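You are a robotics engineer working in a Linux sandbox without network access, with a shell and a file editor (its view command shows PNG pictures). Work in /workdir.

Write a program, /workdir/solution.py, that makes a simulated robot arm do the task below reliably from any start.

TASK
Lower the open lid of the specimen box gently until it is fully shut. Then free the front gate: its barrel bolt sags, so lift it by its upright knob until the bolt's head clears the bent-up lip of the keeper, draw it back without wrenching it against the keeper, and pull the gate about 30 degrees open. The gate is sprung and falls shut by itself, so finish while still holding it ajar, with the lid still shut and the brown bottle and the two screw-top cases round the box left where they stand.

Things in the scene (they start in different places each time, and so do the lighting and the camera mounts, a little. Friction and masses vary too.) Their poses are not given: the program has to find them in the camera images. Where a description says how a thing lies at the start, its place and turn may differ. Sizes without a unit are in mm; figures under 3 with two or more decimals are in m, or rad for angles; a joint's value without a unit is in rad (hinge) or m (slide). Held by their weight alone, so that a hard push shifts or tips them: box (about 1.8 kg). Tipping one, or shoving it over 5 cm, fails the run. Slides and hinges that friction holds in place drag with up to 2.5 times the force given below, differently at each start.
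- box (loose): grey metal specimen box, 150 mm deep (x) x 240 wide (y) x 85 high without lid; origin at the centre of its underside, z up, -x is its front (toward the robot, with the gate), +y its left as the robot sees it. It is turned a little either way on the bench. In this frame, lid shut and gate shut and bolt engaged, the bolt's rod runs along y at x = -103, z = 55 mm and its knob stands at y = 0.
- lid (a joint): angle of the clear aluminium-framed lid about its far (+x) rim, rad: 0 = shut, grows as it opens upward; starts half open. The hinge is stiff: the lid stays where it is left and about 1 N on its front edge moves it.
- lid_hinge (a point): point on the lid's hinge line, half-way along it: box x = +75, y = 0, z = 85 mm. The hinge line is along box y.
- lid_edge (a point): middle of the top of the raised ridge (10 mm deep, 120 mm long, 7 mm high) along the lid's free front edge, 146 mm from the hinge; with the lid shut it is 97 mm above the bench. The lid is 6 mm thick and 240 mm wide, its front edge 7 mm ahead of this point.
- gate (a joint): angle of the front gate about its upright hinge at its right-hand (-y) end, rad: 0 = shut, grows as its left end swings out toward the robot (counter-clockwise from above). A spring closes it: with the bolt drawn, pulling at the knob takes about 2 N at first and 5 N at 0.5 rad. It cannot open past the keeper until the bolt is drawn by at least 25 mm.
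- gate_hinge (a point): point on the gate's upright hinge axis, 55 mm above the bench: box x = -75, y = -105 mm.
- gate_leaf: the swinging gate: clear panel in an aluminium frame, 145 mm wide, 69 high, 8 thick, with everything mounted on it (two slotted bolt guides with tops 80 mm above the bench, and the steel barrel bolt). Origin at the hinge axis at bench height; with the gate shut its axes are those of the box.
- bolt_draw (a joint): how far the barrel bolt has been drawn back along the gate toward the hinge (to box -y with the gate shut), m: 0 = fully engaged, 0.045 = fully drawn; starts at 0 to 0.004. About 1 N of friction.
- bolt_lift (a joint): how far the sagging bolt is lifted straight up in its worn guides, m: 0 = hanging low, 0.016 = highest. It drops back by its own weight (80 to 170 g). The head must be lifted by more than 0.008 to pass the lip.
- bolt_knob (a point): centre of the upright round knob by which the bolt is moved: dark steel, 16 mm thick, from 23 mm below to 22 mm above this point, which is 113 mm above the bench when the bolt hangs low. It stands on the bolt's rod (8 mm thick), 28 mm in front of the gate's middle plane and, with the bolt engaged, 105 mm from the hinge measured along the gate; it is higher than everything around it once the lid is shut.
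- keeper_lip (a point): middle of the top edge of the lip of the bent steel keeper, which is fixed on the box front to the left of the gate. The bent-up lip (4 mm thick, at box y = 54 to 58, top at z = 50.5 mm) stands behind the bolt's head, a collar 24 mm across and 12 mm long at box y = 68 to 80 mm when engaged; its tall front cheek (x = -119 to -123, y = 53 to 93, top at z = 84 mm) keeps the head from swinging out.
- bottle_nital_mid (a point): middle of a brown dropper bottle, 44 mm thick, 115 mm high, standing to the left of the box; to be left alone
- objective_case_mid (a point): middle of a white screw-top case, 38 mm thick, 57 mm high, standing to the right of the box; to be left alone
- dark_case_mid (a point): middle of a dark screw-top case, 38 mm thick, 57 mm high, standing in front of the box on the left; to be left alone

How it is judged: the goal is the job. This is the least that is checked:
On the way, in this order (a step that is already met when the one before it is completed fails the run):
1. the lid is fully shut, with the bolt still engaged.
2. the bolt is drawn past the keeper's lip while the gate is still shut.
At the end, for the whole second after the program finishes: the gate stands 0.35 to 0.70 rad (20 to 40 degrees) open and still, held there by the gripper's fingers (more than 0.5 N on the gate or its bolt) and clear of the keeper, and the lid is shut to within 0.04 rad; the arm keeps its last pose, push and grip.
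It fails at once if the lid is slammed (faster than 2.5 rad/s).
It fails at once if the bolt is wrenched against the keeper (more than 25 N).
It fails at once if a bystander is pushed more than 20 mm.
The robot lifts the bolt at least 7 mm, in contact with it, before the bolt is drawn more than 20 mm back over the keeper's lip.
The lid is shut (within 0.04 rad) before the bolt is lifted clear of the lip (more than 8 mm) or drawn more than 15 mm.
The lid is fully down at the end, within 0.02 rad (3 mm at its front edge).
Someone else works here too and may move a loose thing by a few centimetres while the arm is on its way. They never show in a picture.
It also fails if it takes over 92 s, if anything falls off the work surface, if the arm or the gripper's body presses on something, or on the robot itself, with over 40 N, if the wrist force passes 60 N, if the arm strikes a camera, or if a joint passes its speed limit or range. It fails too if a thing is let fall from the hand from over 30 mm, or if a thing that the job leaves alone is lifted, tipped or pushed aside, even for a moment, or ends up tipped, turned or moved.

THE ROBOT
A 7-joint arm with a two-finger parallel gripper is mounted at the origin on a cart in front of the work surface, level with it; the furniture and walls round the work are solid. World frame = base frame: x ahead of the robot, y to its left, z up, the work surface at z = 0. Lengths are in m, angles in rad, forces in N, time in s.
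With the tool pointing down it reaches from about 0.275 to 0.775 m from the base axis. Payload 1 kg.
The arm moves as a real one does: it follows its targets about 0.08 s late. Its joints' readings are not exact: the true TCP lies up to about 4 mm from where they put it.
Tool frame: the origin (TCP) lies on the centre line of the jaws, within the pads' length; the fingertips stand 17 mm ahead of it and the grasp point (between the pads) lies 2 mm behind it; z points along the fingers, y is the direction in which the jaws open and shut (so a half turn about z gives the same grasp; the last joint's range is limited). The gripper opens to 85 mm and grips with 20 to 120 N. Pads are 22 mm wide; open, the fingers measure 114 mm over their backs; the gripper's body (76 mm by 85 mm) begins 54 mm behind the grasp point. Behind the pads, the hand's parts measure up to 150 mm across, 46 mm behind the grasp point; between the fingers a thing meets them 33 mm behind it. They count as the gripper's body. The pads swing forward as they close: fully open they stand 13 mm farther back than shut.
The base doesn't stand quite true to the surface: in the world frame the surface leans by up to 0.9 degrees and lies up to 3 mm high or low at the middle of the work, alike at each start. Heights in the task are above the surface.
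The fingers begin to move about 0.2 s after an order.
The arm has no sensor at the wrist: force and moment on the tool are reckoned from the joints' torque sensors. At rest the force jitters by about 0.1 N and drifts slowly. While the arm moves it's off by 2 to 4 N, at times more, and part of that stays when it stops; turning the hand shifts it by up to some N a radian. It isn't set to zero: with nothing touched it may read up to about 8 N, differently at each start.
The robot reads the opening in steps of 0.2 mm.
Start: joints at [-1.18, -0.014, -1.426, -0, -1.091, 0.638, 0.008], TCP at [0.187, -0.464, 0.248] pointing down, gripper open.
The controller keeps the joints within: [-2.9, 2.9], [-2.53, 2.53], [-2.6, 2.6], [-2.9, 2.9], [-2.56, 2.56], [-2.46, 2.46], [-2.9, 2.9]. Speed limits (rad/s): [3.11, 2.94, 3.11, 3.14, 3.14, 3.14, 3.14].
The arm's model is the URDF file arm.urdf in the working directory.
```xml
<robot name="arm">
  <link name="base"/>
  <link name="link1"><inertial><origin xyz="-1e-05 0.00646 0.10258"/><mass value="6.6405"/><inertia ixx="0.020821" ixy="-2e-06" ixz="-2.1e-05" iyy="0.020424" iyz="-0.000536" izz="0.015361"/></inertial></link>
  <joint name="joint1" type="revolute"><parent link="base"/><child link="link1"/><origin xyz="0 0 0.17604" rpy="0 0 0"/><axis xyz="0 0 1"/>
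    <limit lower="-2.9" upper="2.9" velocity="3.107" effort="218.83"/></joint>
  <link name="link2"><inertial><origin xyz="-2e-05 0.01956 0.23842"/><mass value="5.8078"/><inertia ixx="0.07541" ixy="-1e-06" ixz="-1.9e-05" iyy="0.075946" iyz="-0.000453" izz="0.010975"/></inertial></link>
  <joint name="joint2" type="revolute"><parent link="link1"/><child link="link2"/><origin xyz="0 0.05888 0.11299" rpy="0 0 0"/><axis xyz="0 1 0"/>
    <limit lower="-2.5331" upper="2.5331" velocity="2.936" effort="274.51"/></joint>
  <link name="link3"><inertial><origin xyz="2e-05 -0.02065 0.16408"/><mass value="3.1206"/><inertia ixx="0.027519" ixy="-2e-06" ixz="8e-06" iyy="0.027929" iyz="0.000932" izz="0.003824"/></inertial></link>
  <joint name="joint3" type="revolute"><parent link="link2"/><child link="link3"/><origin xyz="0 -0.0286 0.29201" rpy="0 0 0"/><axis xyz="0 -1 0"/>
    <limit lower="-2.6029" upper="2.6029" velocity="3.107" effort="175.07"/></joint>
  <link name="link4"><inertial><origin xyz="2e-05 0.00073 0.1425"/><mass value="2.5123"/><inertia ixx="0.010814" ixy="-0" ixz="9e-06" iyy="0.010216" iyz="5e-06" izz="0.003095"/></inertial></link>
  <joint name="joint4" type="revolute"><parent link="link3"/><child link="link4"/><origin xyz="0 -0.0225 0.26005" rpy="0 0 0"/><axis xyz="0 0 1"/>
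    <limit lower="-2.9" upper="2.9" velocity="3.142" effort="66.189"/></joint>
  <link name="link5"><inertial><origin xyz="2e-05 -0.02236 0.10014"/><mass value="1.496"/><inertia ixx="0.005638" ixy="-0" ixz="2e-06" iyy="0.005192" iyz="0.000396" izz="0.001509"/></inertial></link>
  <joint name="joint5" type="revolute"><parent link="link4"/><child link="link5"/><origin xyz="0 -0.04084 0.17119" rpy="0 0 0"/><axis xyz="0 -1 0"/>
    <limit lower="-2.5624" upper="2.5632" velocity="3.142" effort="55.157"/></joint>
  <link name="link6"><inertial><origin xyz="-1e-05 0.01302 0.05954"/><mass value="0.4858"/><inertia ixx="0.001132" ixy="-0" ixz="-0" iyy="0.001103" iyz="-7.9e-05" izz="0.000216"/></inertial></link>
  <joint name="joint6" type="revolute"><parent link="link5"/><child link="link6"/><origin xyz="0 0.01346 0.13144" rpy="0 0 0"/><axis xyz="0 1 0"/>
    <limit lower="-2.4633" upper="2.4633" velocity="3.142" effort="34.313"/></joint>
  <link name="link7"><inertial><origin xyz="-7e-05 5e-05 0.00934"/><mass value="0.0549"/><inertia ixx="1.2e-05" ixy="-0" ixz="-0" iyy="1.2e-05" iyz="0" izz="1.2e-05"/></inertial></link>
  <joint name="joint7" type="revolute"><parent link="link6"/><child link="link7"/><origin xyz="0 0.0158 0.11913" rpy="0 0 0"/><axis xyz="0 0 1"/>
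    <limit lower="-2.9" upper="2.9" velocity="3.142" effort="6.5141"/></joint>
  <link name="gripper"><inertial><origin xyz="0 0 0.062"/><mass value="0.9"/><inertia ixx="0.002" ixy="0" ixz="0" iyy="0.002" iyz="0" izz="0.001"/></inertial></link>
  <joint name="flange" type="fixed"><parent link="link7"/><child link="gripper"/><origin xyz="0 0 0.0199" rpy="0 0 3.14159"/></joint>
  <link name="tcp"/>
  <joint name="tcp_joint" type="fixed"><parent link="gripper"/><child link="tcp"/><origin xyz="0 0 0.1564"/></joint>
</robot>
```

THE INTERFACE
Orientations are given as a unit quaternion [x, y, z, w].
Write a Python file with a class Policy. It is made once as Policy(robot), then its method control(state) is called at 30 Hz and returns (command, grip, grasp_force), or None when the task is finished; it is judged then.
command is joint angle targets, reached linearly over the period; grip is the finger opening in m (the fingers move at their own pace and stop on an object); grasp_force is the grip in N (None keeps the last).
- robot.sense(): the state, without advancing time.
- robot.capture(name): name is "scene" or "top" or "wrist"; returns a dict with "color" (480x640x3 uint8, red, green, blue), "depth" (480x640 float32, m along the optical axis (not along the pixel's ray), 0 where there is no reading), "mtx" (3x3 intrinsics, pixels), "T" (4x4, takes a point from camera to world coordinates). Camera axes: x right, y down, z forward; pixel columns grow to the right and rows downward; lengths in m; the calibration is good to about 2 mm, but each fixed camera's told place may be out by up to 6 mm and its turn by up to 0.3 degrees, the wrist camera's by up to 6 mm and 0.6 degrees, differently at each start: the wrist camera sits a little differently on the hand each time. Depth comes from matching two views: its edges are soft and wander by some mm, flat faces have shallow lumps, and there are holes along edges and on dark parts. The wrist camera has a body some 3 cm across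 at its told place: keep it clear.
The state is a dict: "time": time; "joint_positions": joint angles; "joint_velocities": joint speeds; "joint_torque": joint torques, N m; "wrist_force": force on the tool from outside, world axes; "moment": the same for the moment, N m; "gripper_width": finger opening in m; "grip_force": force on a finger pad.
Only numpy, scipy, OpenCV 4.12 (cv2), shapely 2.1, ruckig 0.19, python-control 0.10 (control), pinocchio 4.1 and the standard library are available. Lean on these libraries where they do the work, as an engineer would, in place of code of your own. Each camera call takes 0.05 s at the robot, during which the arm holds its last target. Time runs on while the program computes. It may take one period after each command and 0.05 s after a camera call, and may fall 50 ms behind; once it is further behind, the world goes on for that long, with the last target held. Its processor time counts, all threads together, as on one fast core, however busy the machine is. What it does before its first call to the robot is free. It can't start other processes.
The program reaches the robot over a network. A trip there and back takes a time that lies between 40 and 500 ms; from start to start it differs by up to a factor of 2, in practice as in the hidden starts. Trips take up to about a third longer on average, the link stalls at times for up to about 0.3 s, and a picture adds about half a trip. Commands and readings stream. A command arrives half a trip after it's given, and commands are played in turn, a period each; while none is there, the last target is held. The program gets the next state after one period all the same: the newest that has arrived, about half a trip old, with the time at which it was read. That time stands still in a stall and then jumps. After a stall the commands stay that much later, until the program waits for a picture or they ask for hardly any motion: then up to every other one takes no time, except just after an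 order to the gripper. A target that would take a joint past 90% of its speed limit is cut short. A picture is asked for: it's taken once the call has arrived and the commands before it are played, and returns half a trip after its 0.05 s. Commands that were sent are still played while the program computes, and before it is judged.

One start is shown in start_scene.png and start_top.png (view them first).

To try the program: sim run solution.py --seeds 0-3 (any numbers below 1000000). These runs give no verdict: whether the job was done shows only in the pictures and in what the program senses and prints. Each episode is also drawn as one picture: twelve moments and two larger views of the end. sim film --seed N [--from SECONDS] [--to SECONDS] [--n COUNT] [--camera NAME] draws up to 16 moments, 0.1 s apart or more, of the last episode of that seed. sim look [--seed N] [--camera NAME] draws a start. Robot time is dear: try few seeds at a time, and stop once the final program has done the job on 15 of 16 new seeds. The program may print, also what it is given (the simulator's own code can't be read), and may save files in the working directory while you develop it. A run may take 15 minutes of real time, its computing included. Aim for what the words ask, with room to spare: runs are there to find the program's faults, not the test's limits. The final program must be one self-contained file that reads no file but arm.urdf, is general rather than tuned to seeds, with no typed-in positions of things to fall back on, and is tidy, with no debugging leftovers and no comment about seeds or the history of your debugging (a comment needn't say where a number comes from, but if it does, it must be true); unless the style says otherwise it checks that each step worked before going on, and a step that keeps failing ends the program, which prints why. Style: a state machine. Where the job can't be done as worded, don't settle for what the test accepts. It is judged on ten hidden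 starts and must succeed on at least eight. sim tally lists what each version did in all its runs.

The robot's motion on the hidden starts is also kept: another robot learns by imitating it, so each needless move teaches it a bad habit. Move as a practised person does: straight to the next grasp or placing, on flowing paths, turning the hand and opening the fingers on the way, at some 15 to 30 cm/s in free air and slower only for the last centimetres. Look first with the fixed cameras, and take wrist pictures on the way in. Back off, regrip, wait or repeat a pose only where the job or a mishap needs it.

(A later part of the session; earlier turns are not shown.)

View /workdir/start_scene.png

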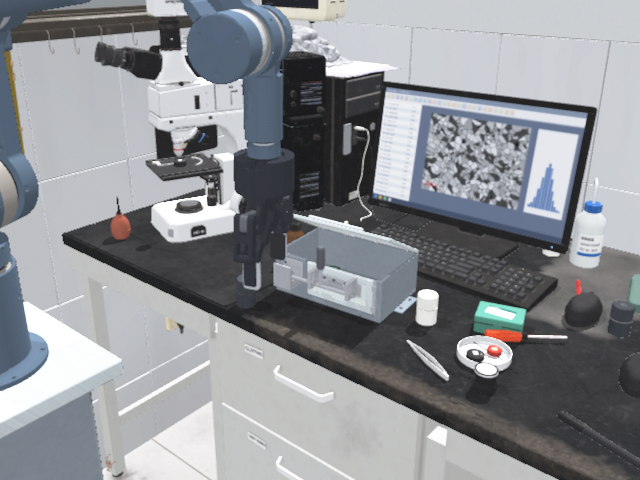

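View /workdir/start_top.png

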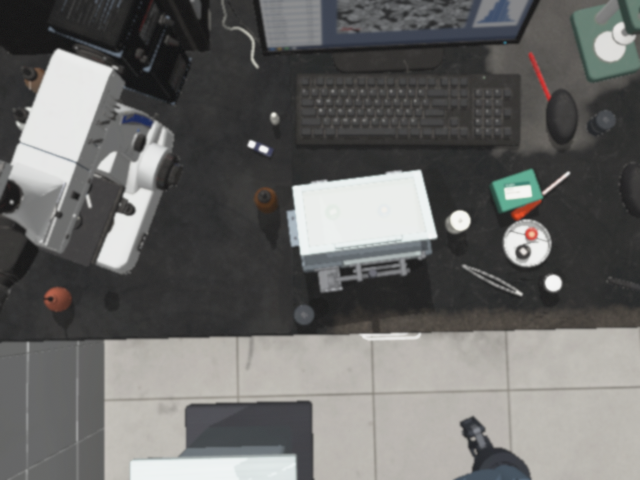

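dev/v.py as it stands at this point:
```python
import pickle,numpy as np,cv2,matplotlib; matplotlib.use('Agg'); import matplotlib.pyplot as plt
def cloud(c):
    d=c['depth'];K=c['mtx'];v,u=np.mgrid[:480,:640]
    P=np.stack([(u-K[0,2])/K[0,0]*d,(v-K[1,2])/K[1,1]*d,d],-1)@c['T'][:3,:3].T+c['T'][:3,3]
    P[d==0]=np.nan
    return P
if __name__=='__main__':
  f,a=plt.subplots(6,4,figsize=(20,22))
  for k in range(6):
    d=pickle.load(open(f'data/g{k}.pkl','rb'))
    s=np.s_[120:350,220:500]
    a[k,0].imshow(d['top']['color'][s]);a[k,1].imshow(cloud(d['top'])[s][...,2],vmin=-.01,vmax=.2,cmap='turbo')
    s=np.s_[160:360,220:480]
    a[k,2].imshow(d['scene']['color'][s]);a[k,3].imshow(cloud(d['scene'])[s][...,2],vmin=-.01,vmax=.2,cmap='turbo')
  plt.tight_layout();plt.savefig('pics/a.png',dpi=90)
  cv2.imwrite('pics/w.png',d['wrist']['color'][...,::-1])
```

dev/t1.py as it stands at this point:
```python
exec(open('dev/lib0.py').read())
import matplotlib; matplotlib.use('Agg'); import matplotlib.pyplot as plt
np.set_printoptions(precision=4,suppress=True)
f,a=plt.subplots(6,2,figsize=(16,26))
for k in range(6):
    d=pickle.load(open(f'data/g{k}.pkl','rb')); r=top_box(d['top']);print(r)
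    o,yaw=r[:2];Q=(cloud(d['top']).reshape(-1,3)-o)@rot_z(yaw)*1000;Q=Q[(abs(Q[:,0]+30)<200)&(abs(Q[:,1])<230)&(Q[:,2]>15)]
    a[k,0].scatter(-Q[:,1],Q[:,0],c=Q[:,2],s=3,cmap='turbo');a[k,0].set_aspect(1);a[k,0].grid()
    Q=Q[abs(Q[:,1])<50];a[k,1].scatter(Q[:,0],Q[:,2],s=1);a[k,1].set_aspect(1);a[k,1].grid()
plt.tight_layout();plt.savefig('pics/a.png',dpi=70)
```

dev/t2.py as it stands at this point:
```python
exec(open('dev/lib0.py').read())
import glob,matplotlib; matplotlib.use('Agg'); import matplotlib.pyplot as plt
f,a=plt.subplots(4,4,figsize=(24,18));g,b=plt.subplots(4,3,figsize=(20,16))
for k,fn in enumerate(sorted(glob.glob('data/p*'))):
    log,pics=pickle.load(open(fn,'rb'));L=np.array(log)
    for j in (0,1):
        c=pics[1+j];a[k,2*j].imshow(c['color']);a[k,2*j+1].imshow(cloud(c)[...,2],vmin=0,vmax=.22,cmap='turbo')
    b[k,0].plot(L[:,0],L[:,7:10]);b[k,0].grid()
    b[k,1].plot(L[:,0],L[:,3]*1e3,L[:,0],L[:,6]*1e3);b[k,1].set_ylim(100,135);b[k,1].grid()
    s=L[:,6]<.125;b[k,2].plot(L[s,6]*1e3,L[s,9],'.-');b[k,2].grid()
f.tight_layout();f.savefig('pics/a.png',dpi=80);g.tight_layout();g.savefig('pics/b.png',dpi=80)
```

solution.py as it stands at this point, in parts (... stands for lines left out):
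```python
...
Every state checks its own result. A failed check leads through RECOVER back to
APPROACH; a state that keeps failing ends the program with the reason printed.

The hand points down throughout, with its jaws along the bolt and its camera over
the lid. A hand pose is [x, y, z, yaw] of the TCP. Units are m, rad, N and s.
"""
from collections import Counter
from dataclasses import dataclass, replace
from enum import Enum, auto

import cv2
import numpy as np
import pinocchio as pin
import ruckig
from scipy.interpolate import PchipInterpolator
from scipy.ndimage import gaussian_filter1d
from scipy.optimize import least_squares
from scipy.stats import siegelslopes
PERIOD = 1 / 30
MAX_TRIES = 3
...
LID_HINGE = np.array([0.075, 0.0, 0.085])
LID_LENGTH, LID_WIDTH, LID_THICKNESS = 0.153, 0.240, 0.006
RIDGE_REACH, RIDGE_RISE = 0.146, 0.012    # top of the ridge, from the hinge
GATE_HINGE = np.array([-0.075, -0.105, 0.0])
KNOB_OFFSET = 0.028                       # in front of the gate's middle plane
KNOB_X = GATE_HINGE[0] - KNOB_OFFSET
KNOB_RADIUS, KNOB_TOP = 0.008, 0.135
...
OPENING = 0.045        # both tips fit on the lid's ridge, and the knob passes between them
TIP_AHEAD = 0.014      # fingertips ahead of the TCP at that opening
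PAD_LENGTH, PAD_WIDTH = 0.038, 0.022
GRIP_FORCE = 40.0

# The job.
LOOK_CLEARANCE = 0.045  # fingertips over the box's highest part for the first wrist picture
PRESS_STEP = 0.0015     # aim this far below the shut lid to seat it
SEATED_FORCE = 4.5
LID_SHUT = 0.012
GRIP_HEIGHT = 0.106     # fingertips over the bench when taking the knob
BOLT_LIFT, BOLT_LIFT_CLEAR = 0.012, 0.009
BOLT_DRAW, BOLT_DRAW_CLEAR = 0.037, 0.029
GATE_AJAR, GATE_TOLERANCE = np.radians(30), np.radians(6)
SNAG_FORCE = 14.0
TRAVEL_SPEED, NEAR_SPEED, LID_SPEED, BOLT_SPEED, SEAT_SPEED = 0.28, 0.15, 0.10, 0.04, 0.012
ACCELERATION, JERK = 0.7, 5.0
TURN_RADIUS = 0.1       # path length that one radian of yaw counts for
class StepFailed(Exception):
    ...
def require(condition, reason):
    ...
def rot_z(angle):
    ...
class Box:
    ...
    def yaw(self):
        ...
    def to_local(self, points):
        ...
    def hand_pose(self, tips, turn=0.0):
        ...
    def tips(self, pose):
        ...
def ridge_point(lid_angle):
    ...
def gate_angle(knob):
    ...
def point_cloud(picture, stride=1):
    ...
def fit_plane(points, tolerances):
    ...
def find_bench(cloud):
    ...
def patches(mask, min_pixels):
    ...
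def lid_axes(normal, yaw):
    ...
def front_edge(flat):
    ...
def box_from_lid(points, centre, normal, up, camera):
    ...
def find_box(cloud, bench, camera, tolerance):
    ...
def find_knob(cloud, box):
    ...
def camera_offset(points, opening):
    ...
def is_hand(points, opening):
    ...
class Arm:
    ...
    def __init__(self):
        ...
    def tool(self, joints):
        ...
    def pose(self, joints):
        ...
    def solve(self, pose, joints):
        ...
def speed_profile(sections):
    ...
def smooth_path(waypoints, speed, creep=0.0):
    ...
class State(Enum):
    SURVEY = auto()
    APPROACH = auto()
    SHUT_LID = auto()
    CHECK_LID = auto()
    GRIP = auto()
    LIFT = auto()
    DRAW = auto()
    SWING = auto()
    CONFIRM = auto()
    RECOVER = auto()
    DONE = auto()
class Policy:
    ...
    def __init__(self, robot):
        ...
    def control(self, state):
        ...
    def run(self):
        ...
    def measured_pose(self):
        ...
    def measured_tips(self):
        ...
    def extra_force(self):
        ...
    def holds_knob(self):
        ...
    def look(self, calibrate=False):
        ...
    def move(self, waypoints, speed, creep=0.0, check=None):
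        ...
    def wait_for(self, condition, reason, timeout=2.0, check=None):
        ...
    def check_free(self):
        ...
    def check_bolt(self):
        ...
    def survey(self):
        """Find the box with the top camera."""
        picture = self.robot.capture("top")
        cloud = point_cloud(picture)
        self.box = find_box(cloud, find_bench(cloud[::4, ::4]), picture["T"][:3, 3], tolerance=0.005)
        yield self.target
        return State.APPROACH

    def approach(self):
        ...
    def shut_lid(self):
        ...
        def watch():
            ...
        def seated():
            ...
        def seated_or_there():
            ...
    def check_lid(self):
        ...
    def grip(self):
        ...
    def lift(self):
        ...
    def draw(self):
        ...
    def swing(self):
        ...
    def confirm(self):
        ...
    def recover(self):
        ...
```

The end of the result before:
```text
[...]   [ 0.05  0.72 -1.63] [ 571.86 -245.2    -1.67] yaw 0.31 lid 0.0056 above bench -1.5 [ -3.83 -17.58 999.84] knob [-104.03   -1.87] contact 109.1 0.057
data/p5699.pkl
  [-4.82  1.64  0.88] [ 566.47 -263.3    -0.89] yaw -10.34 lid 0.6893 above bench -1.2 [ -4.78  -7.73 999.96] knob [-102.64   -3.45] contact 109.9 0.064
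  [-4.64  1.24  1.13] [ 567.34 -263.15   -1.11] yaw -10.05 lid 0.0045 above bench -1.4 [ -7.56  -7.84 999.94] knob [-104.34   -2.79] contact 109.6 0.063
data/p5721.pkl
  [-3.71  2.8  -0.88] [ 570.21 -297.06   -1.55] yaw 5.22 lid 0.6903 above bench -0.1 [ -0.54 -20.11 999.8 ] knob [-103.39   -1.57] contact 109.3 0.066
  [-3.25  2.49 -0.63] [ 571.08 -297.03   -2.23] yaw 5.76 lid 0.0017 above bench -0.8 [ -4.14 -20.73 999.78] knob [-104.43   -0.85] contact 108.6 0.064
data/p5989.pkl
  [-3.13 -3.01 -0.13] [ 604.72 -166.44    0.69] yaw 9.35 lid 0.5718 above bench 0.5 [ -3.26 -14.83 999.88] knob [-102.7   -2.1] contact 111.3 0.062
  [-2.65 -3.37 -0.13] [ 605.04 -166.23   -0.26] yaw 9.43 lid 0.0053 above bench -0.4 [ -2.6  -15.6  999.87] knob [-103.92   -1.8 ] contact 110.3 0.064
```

```bash
cd /workdir; sed -i '/siegelslopes/d; s/from dataclasses import dataclass, replace/from dataclasses import dataclass/; s/^PRESS_STEP = 0.0015 /PRESS_STEP = 0.001  /; s/tolerance=0.005)/tolerance=0.007)/' solution.py
cat > dev/wrap.py <<'E'

import pickle as _pk
_P=Policy
class _Rob:
    def __init__(s,r): s.r=r;s.pics=[]
    def sense(s): return s.r.sense()
    def capture(s,n):
        c=s.r.capture(n);d=dict(c);d['st']=s.r.sense();d['name']=n;s.pics.append(d);return c
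class Policy(_P):
    def __init__(s,r):
        super().__init__(_Rob(r));s.log=[];s.ev=[];s.tag=None
        for k,h in list(s.handlers.items()): s.handlers[k]=s.wrap(k,h)
    def wrap(s,k,h):
        def g():
            s.ev.append((k.name,s.reading['time']))
            n=yield from h()
            if k.name in('SURVEY','APPROACH','CHECK_LID'):
                b=s.box;print(k.name,(b.origin*1e3).round(1),'yaw %.2f lid %.4f'%(np.degrees(b.yaw),b.lid),(s.mount_error*1e3).round(1) if k.name=='APPROACH' else '',(s.knob*1e3).round(1) if k.name=='CHECK_LID' else '')
                if s.tag is None: s.tag='%d_%d'%(b.origin[0]*1e4,-b.origin[1]*1e4)
            return n
        return g
    def control(s,st):
        r=super().control(st)
        s.log.append(np.r_[st['time'],s.target,s.arm.pose(st['joint_positions']),st['wrist_force'],st['gripper_width'],st['grip_force'],s.rest_force])
        if r is None:
            print(s.tag,' '.join('%s %.1f'%e for e in s.ev),'end %.1f'%st['time'])
            _pk.dump((s.log,s.robot.pics,s.ev,(s.box.origin,s.box.axes)),open(f'data/r{s.tag}.pkl','wb'))
        return r
E
cat > dev/go.sh <<'E'
cd /workdir; cat solution.py dev/wrap.py > dev/logged.py; mkdir -p data/old; mv data/r*.pkl data/old 2>/dev/null; sim run dev/logged.py --seeds $1
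E
cat > dev/plot.py <<'E'
import sys; sys.path.insert(0,'dev')
from v import *
import glob
F=sorted(glob.glob('data/r*'))[:6];n=len(F)
f,a=plt.subplots(n,4,figsize=(24,4.5*n),squeeze=False);g,b=plt.subplots(n,3,figsize=(22,4*n),squeeze=False)
for k,fn in enumerate(F):
    log,pics,ev,(o,R)=pickle.load(open(fn,'rb'));L=np.array(log)
    for j in (0,1):
        c=pics[-2+j];a[k,2*j].imshow(c['color']);a[k,2*j+1].imshow(cloud(c)[...,2],vmin=0.03,vmax=.17,cmap='turbo')
    b[k,0].plot(L[:,0],(L[:,9:12]-L[0,9:12])@R);b[k,0].set_title(fn)
    b[k,1].plot(L[:,0],((L[:,5:8]-o)@R-[-.103,0,.12])*1e3);b[k,1].set_ylim(-60,60)
    b[k,2].plot(L[:,0],L[:,12]*1e3,L[:,0],L[:,13])
    for x in b[k]:
        x.grid()
        for e,t in ev: x.axvline(t,c='k',lw=.5)
f.tight_layout();f.savefig('pics/a.png',dpi=80);g.tight_layout();g.savefig('pics/b.png',dpi=80)
E
bash dev/go.sh 4-7; python dev/plot.py
```

View /workdir/pics/a.png

View /workdir/pics/b.png

```text
seed 4: ran (45.51 s, 0.26 s of it while the program computed)
  peaks (forces smoothed over 0.04 s; joint_speed as a share of its limit): {'wrist_N': 17.28, 'joint_speed': 0.27}
  printed:
    SURVEY [ 621.4 -217.6   -5.7] yaw -14.91 lid 0.7063  
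    APPROACH [ 6.269e+02 -2.212e+02 -4.000e-01] yaw -14.10 lid 0.6949 [-0.2  1.   5.4] 
    CHECK_LID [ 628.5 -220.1   -1.4] yaw -14.24 lid 0.0082  [-103.8   -3.2]
    13.6 s: CONFIRM failed: the gate stands at 16 degrees
    APPROACH [ 628.6 -221.5   -1.2] yaw -14.12 lid 0.0065 [0.6 1.9 5.4] 
    CHECK_LID [ 628.9 -218.8   -1.3] yaw -14.10 lid 0.0078  [-104.    -3.9]
    28.9 s: CONFIRM failed: the gate stands at 17 degrees
    APPROACH [ 629.4 -223.1   -1.2] yaw -14.18 lid 0.0055 [0.5 2.  5.4] 
    CHECK_LID [ 628.9 -221.1   -1.5] yaw -14.52 lid 0.0093  [-103.9   -2.5]
    44.0 s: CONFIRM failed: the gate stands at 16 degrees
    Giving up: CONFIRM failed 3 times, last because the gate stands at 16 degrees.
    6214_2176 SURVEY 0.0 APPROACH 0.7 SHUT_LID 4.0 CHECK_LID 6.7 GRIP 8.1 LIFT 9.5 DRAW 10.6 SWING 12.0 CONFIRM 12.9 RECOVER 13.6 APPROACH 18.2 SHUT_LID 19.7 CHECK_LID 21.7 GRIP 23.0 LIFT 24.4 DRAW 25.7 SWING 27.0 CONFIRM 28.0 RECOVER 28.9 APPROACH 33.5 SHUT_LID 35.1 CHECK_LID 37.1 GRIP 38.5 LIFT 39.8 DRAW 40.8 SWING 42.2 CONFIRM 43.2 end 43.2
seed 5: ran (46.88 s, 0.34 s of it while the program computed)
  peaks (forces smoothed over 0.04 s; joint_speed as a share of its limit): {'wrist_N': 16.7, 'joint_speed': 0.28}
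  printed:
    SURVEY [ 566.3 -133.7   -5.8] yaw -1.92 lid 0.4769  
    APPROACH [ 566.5 -138.1    0.7] yaw -2.71 lid 0.4693 [3.3 2.4 3.6] 
    CHECK_LID [ 5.669e+02 -1.346e+02  2.000e-01] yaw -2.54 lid 0.0053  [-104.1   -4.4]
    13.7 s: CONFIRM failed: the gate stands at 19 degrees
    APPROACH [ 5.685e+02 -1.379e+02  4.000e-01] yaw -2.85 lid 0.0025 [3.2 3.1 3.6] 
    CHECK_LID [ 5.680e+02 -1.344e+02  3.000e-01] yaw -2.62 lid 0.0049  [-104.    -4.2]
    29.2 s: CONFIRM failed: the gate stands at 20 degrees
    APPROACH [ 5.693e+02 -1.383e+02  2.000e-01] yaw -2.32 lid 0.0021 [3.3 3.2 3.4] 
    CHECK_LID [ 568.7 -139.     0. ] yaw -2.16 lid 0.0044  [-104.3    1.2]
    45.3 s: CONFIRM failed: the gate stands at 18 degrees
    Giving up: CONFIRM failed 3 times, last because the gate stands at 18 degrees.
    5663_1337 SURVEY 0.0 APPROACH 0.7 SHUT_LID 3.9 CHECK_LID 6.3 GRIP 7.5 LIFT 9.1 DRAW 10.3 SWING 11.7 CONFIRM 12.8 RECOVER 13.7 APPROACH 18.4 SHUT_LID 20.0 CHECK_LID 22.1 GRIP 23.5 LIFT 25.0 DRAW 26.0 SWING 27.4 CONFIRM 28.4 RECOVER 29.2 APPROACH 33.9 SHUT_LID 35.5 CHECK_LID 37.6 GRIP 39.0 LIFT 40.5 DRAW 41.7 SWING 43.3 CONFIRM 44.2 end 44.2
seed 6: ran (45.89 s, 0.23 s of it while the program computed)
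  peaks (forces smoothed over 0.04 s; joint_speed as a share of its limit): {'wrist_N': 17.53, 'joint_speed': 0.28}
  printed:
    SURVEY [ 601.9 -219.7    5.1] yaw -0.24 lid 0.8474  
    APPROACH [ 600.9 -222.2   -0. ] yaw -1.07 lid 0.8452 [-0.9  2.5 -3.4] 
    CHECK_LID [ 602.8 -223.4   -1.4] yaw -1.02 lid 0.0056  [-104.    -1.4]
    13.8 s: CONFIRM failed: the box is not in view
    APPROACH [ 604.4 -221.1   -1.2] yaw -1.08 lid 0.0037 [-0.7  3.  -3.4] 
    CHECK_LID [ 603.6 -222.5   -1.4] yaw -1.31 lid 0.0055  [-103.8   -3.5]
    29.2 s: CONFIRM failed: the box is not in view
    APPROACH [ 605.3 -220.4   -1.4] yaw -1.40 lid 0.0027 [-0.8  3.1 -3.6] 
    CHECK_LID [ 604.7 -221.8   -1.7] yaw -2.00 lid 0.0056  [-103.6   -5.3]
    44.3 s: CONFIRM failed: the box is not in view
    Giving up: CONFIRM failed 3 times, last because the box is not in view.
    6018_2197 SURVEY 0.0 APPROACH 0.6 SHUT_LID 3.9 CHECK_LID 6.9 GRIP 8.3 LIFT 9.5 DRAW 10.6 SWING 12.0 CONFIRM 13.1 RECOVER 13.8 APPROACH 18.6 SHUT_LID 20.1 CHECK_LID 22.2 GRIP 23.6 LIFT 25.0 DRAW 26.0 SWING 27.4 CONFIRM 28.3 RECOVER 29.2 APPROACH 33.8 SHUT_LID 35.3 CHECK_LID 37.4 GRIP 38.7 LIFT 40.0 DRAW 41.1 SWING 42.4 CONFIRM 43.3 end 43.3
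seed 7: ran (44.73 s, 0.31 s of it while the program computed)
  peaks (forces smoothed over 0.04 s; joint_speed as a share of its limit): {'wrist_N': 17.77, 'joint_speed': 0.28}
  printed:
    SURVEY [ 5.777e+02 -1.847e+02 -2.000e-01] yaw -12.61 lid 0.5760  
    APPROACH [ 5.734e+02 -1.875e+02 -5.000e-01] yaw -12.50 lid 0.5714 [-0.9 -0.7 -0.9] 
    CHECK_LID [ 575.  -185.2   -1.3] yaw -12.52 lid 0.0085  [-103.8   -5.6]
    13.1 s: CONFIRM failed: the gate stands at 18 degrees
    APPROACH [ 575.  -188.1   -0.9] yaw -12.03 lid 0.0053 [-0.8  0.3 -0.9] 
    CHECK_LID [ 574.5 -185.6   -1.3] yaw -12.43 lid 0.0085  [-103.3   -5. ]
    28.2 s: CONFIRM failed: the gate stands at 19 degrees
    APPROACH [ 573.9 -190.3   -0.9] yaw -11.67 lid 0.0051 [-0.5 -0.3 -0.9] 
    CHECK_LID [ 573.9 -187.5   -1.3] yaw -11.70 lid 0.0080  [-103.7   -2.9]
    43.1 s: CONFIRM failed: the gate stands at 17 degrees
    Giving up: CONFIRM failed 3 times, last because the gate stands at 17 degrees.
    5777_1847 SURVEY 0.0 APPROACH 0.8 SHUT_LID 3.8 CHECK_LID 6.3 GRIP 7.5 LIFT 8.9 DRAW 10.0 SWING 11.3 CONFIRM 12.2 RECOVER 13.1 APPROACH 17.8 SHUT_LID 19.3 CHECK_LID 21.3 GRIP 22.7 LIFT 24.1 DRAW 25.1 SWING 26.5 CONFIRM 27.4 RECOVER 28.2 APPROACH 32.8 SHUT_LID 34.3 CHECK_LID 36.3 GRIP 37.4 LIFT 38.9 DRAW 39.9 SWING 41.2 CONFIRM 42.0 end 42.0
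seed 4 drawn, picture: /workdir/pics/film_14_4.png
seed 5 drawn, picture: /workdir/pics/film_14_5.png
seed 6 drawn, picture: /workdir/pics/film_14_6.png
seed 7 drawn, picture: /workdir/pics/film_14_7.png
4 run
```

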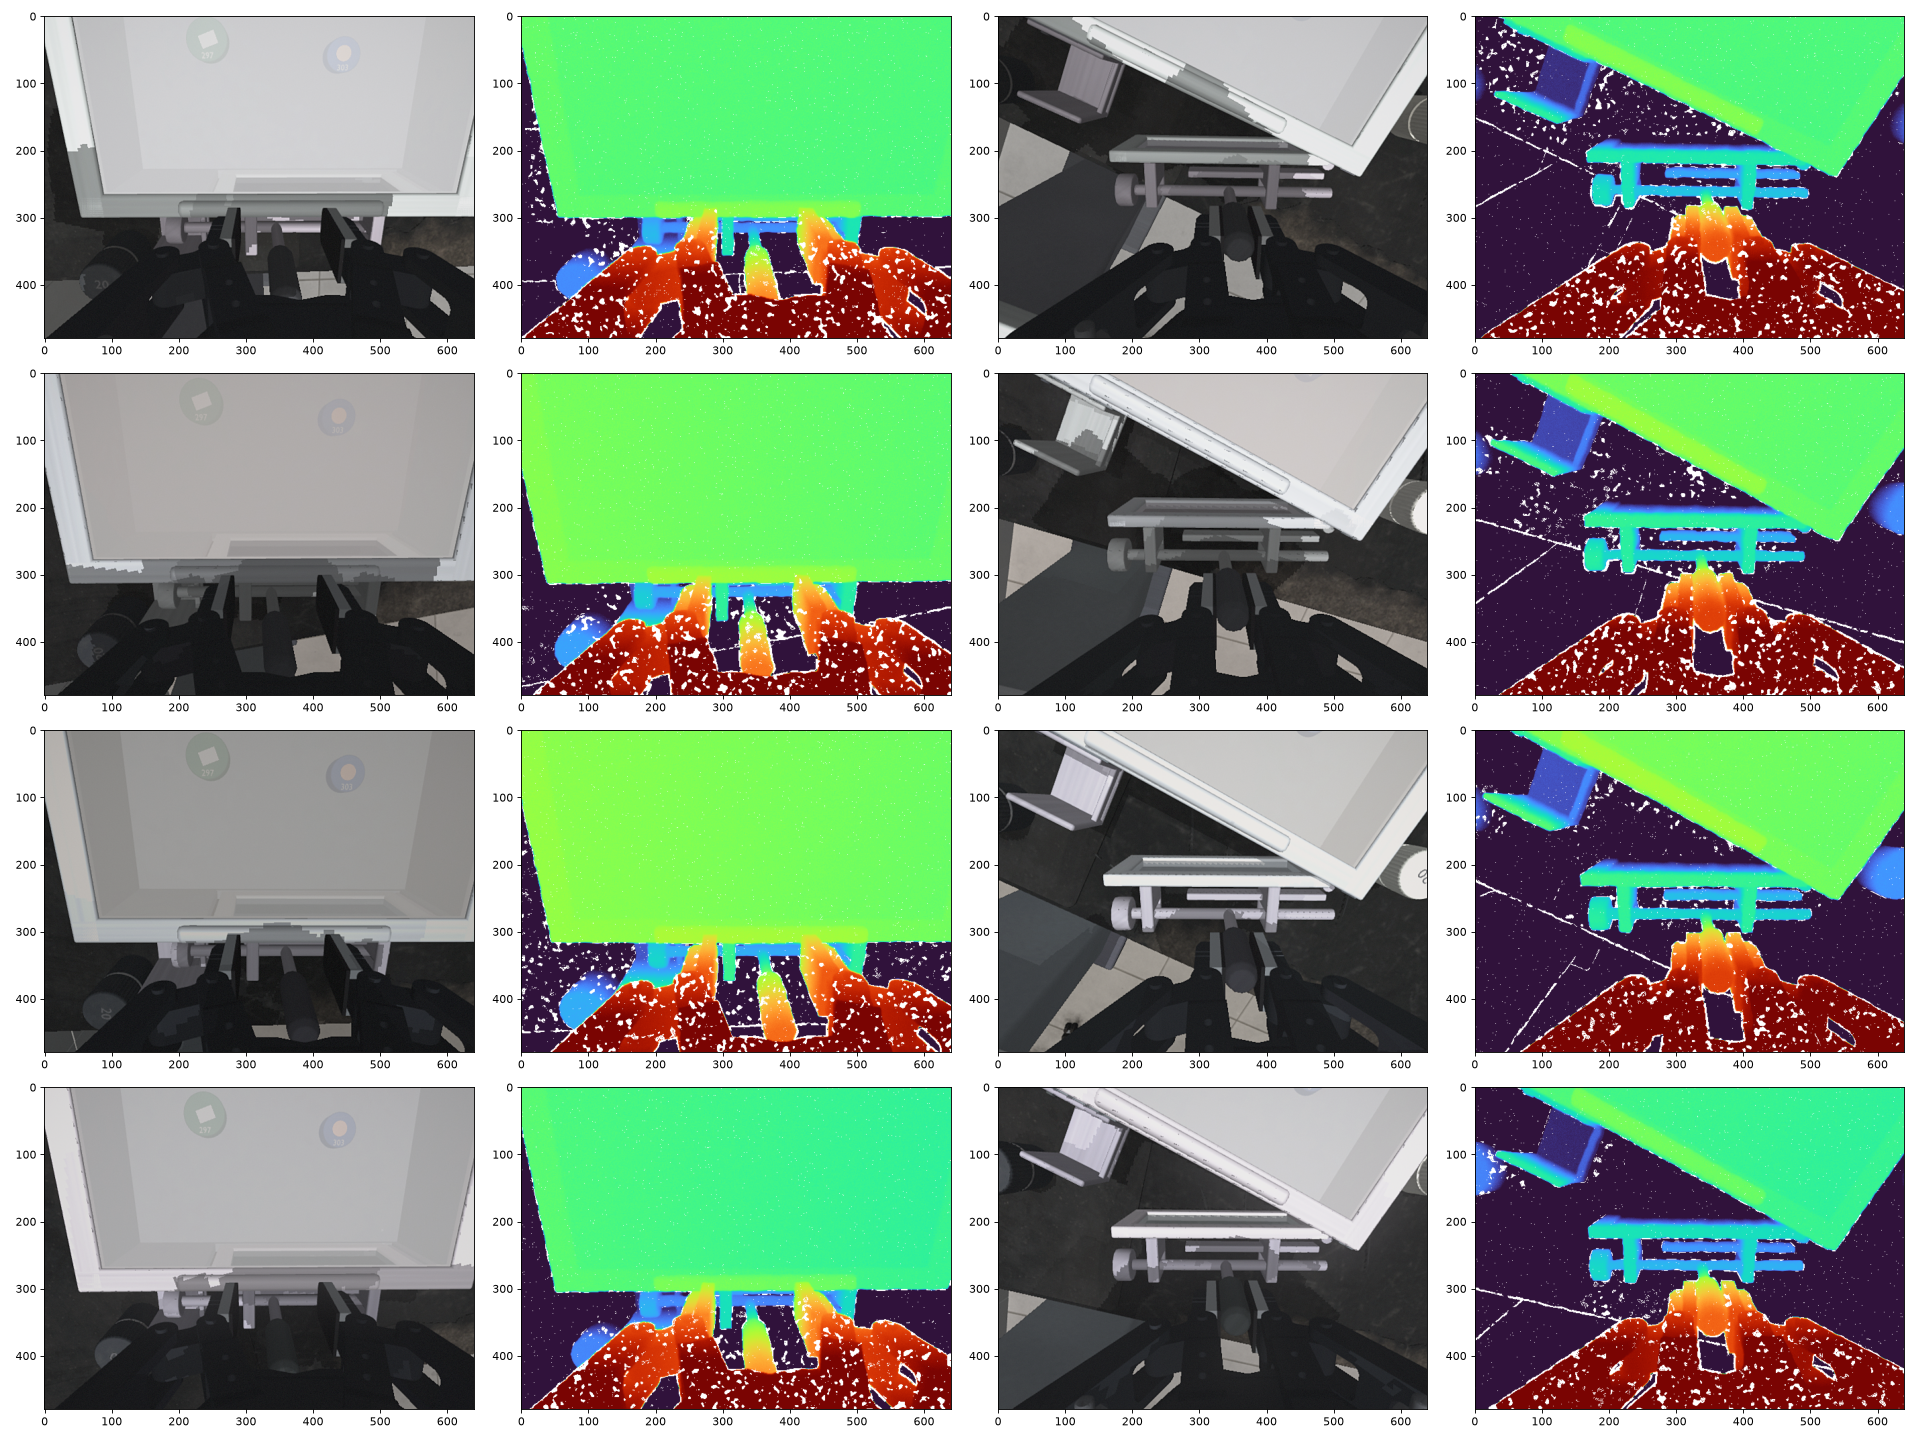

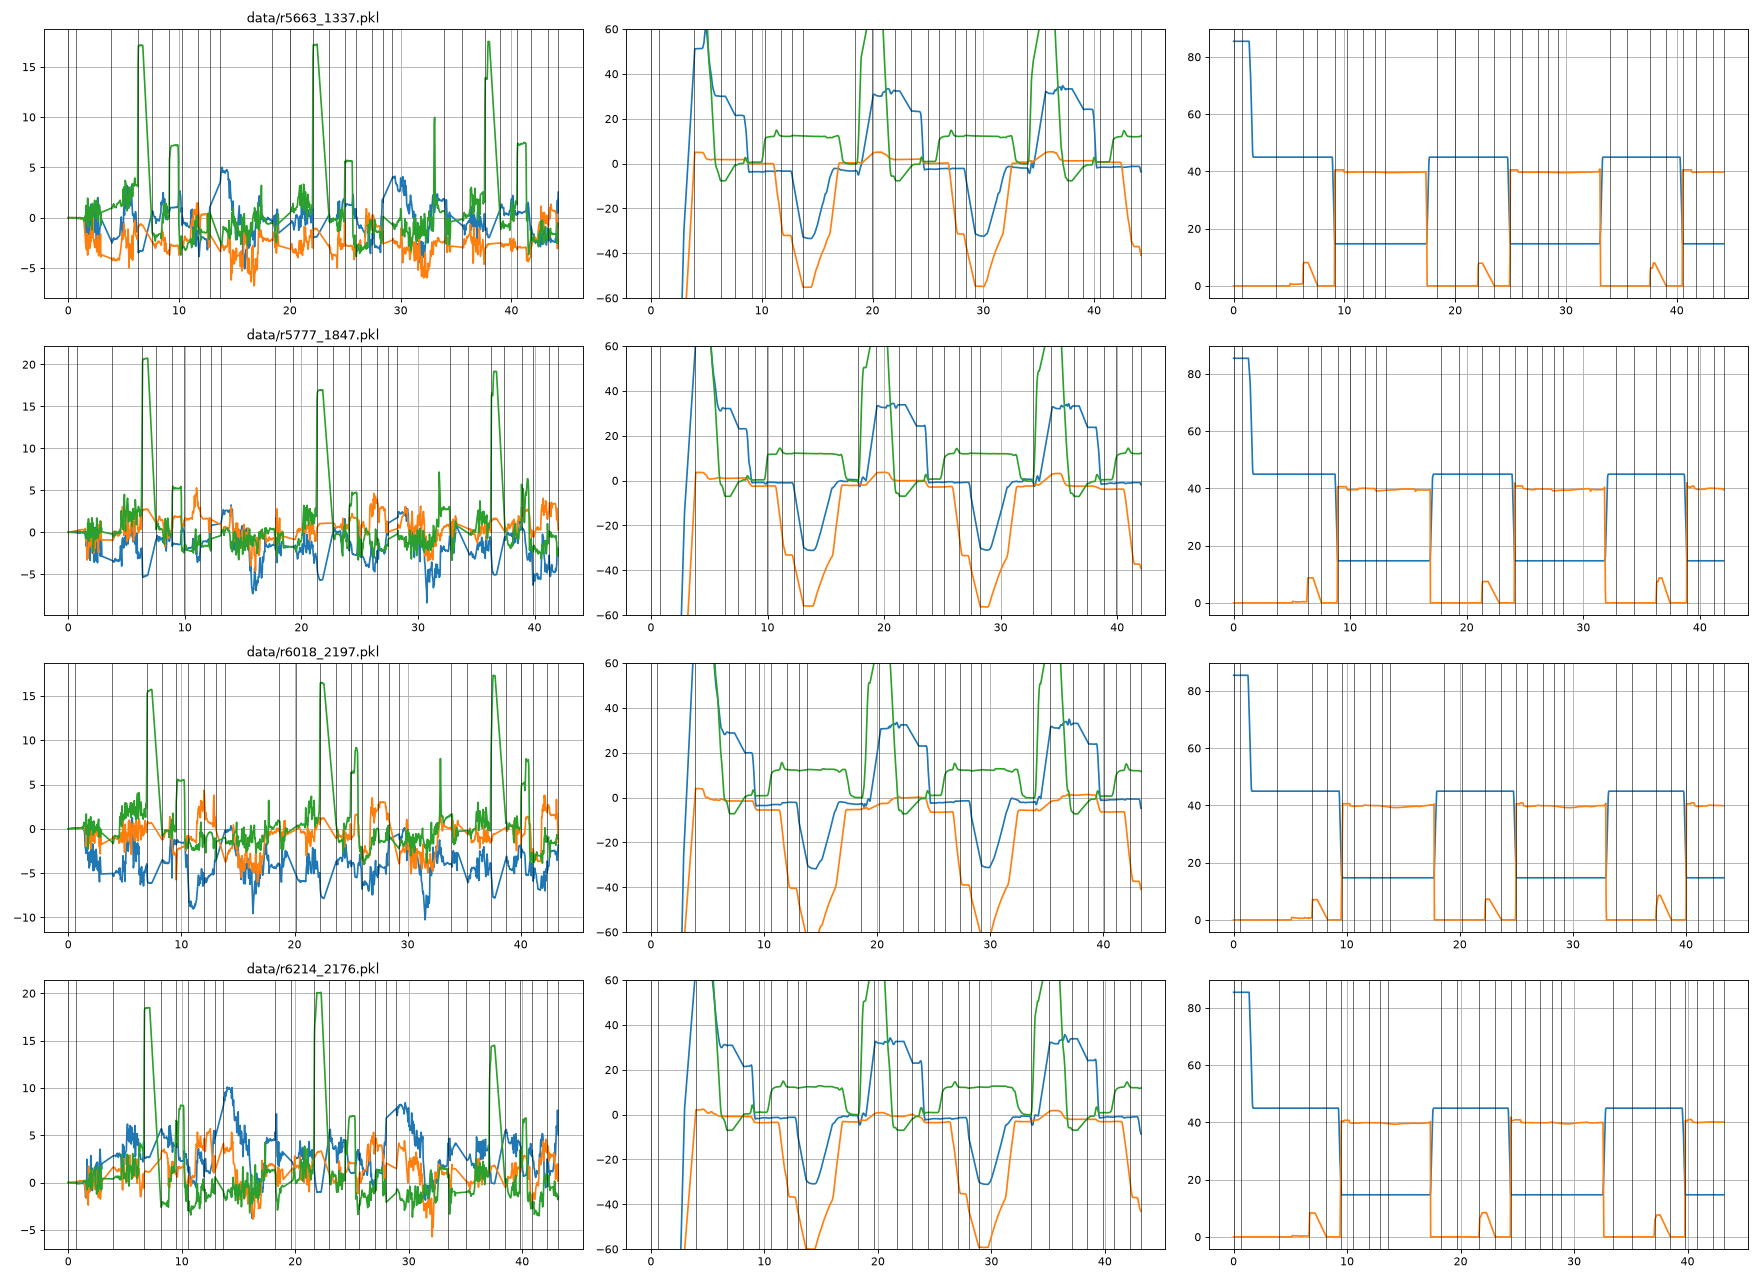

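```bash
cd /workdir; cat > dev/plot2.py <<'E'
import sys; sys.path.insert(0,'dev')
from v import *
import glob
F=sorted(glob.glob('data/r*'))[:3];n=len(F)
g,b=plt.subplots(2*n,1,figsize=(22,7*n))
for k,fn in enumerate(F):
    log,pics,ev,(o,R)=pickle.load(open(fn,'rb'));L=np.array(log);L=L[(L[:,0]>3.5)&(L[:,0]<15)];i=np.arange(len(L))/30
    b[2*k].plot(i,((L[:,5:8]-o)@R-[-.103,0,.12])*1e3,'.-',ms=3);b[2*k].set_prop_cycle(None);b[2*k].plot(i,((L[:,1:4]-o)@R-[-.103,0,.12])*1e3,'--');b[2*k].set_ylim(-45,70)
    b[2*k+1].plot(i,(L[:,9:12]-L[:,14:17])@R)
for x in b:x.grid()
g.tight_layout();g.savefig('pics/b.png',dpi=85)
E
python dev/plot2.py
```

View /workdir/pics/b.png

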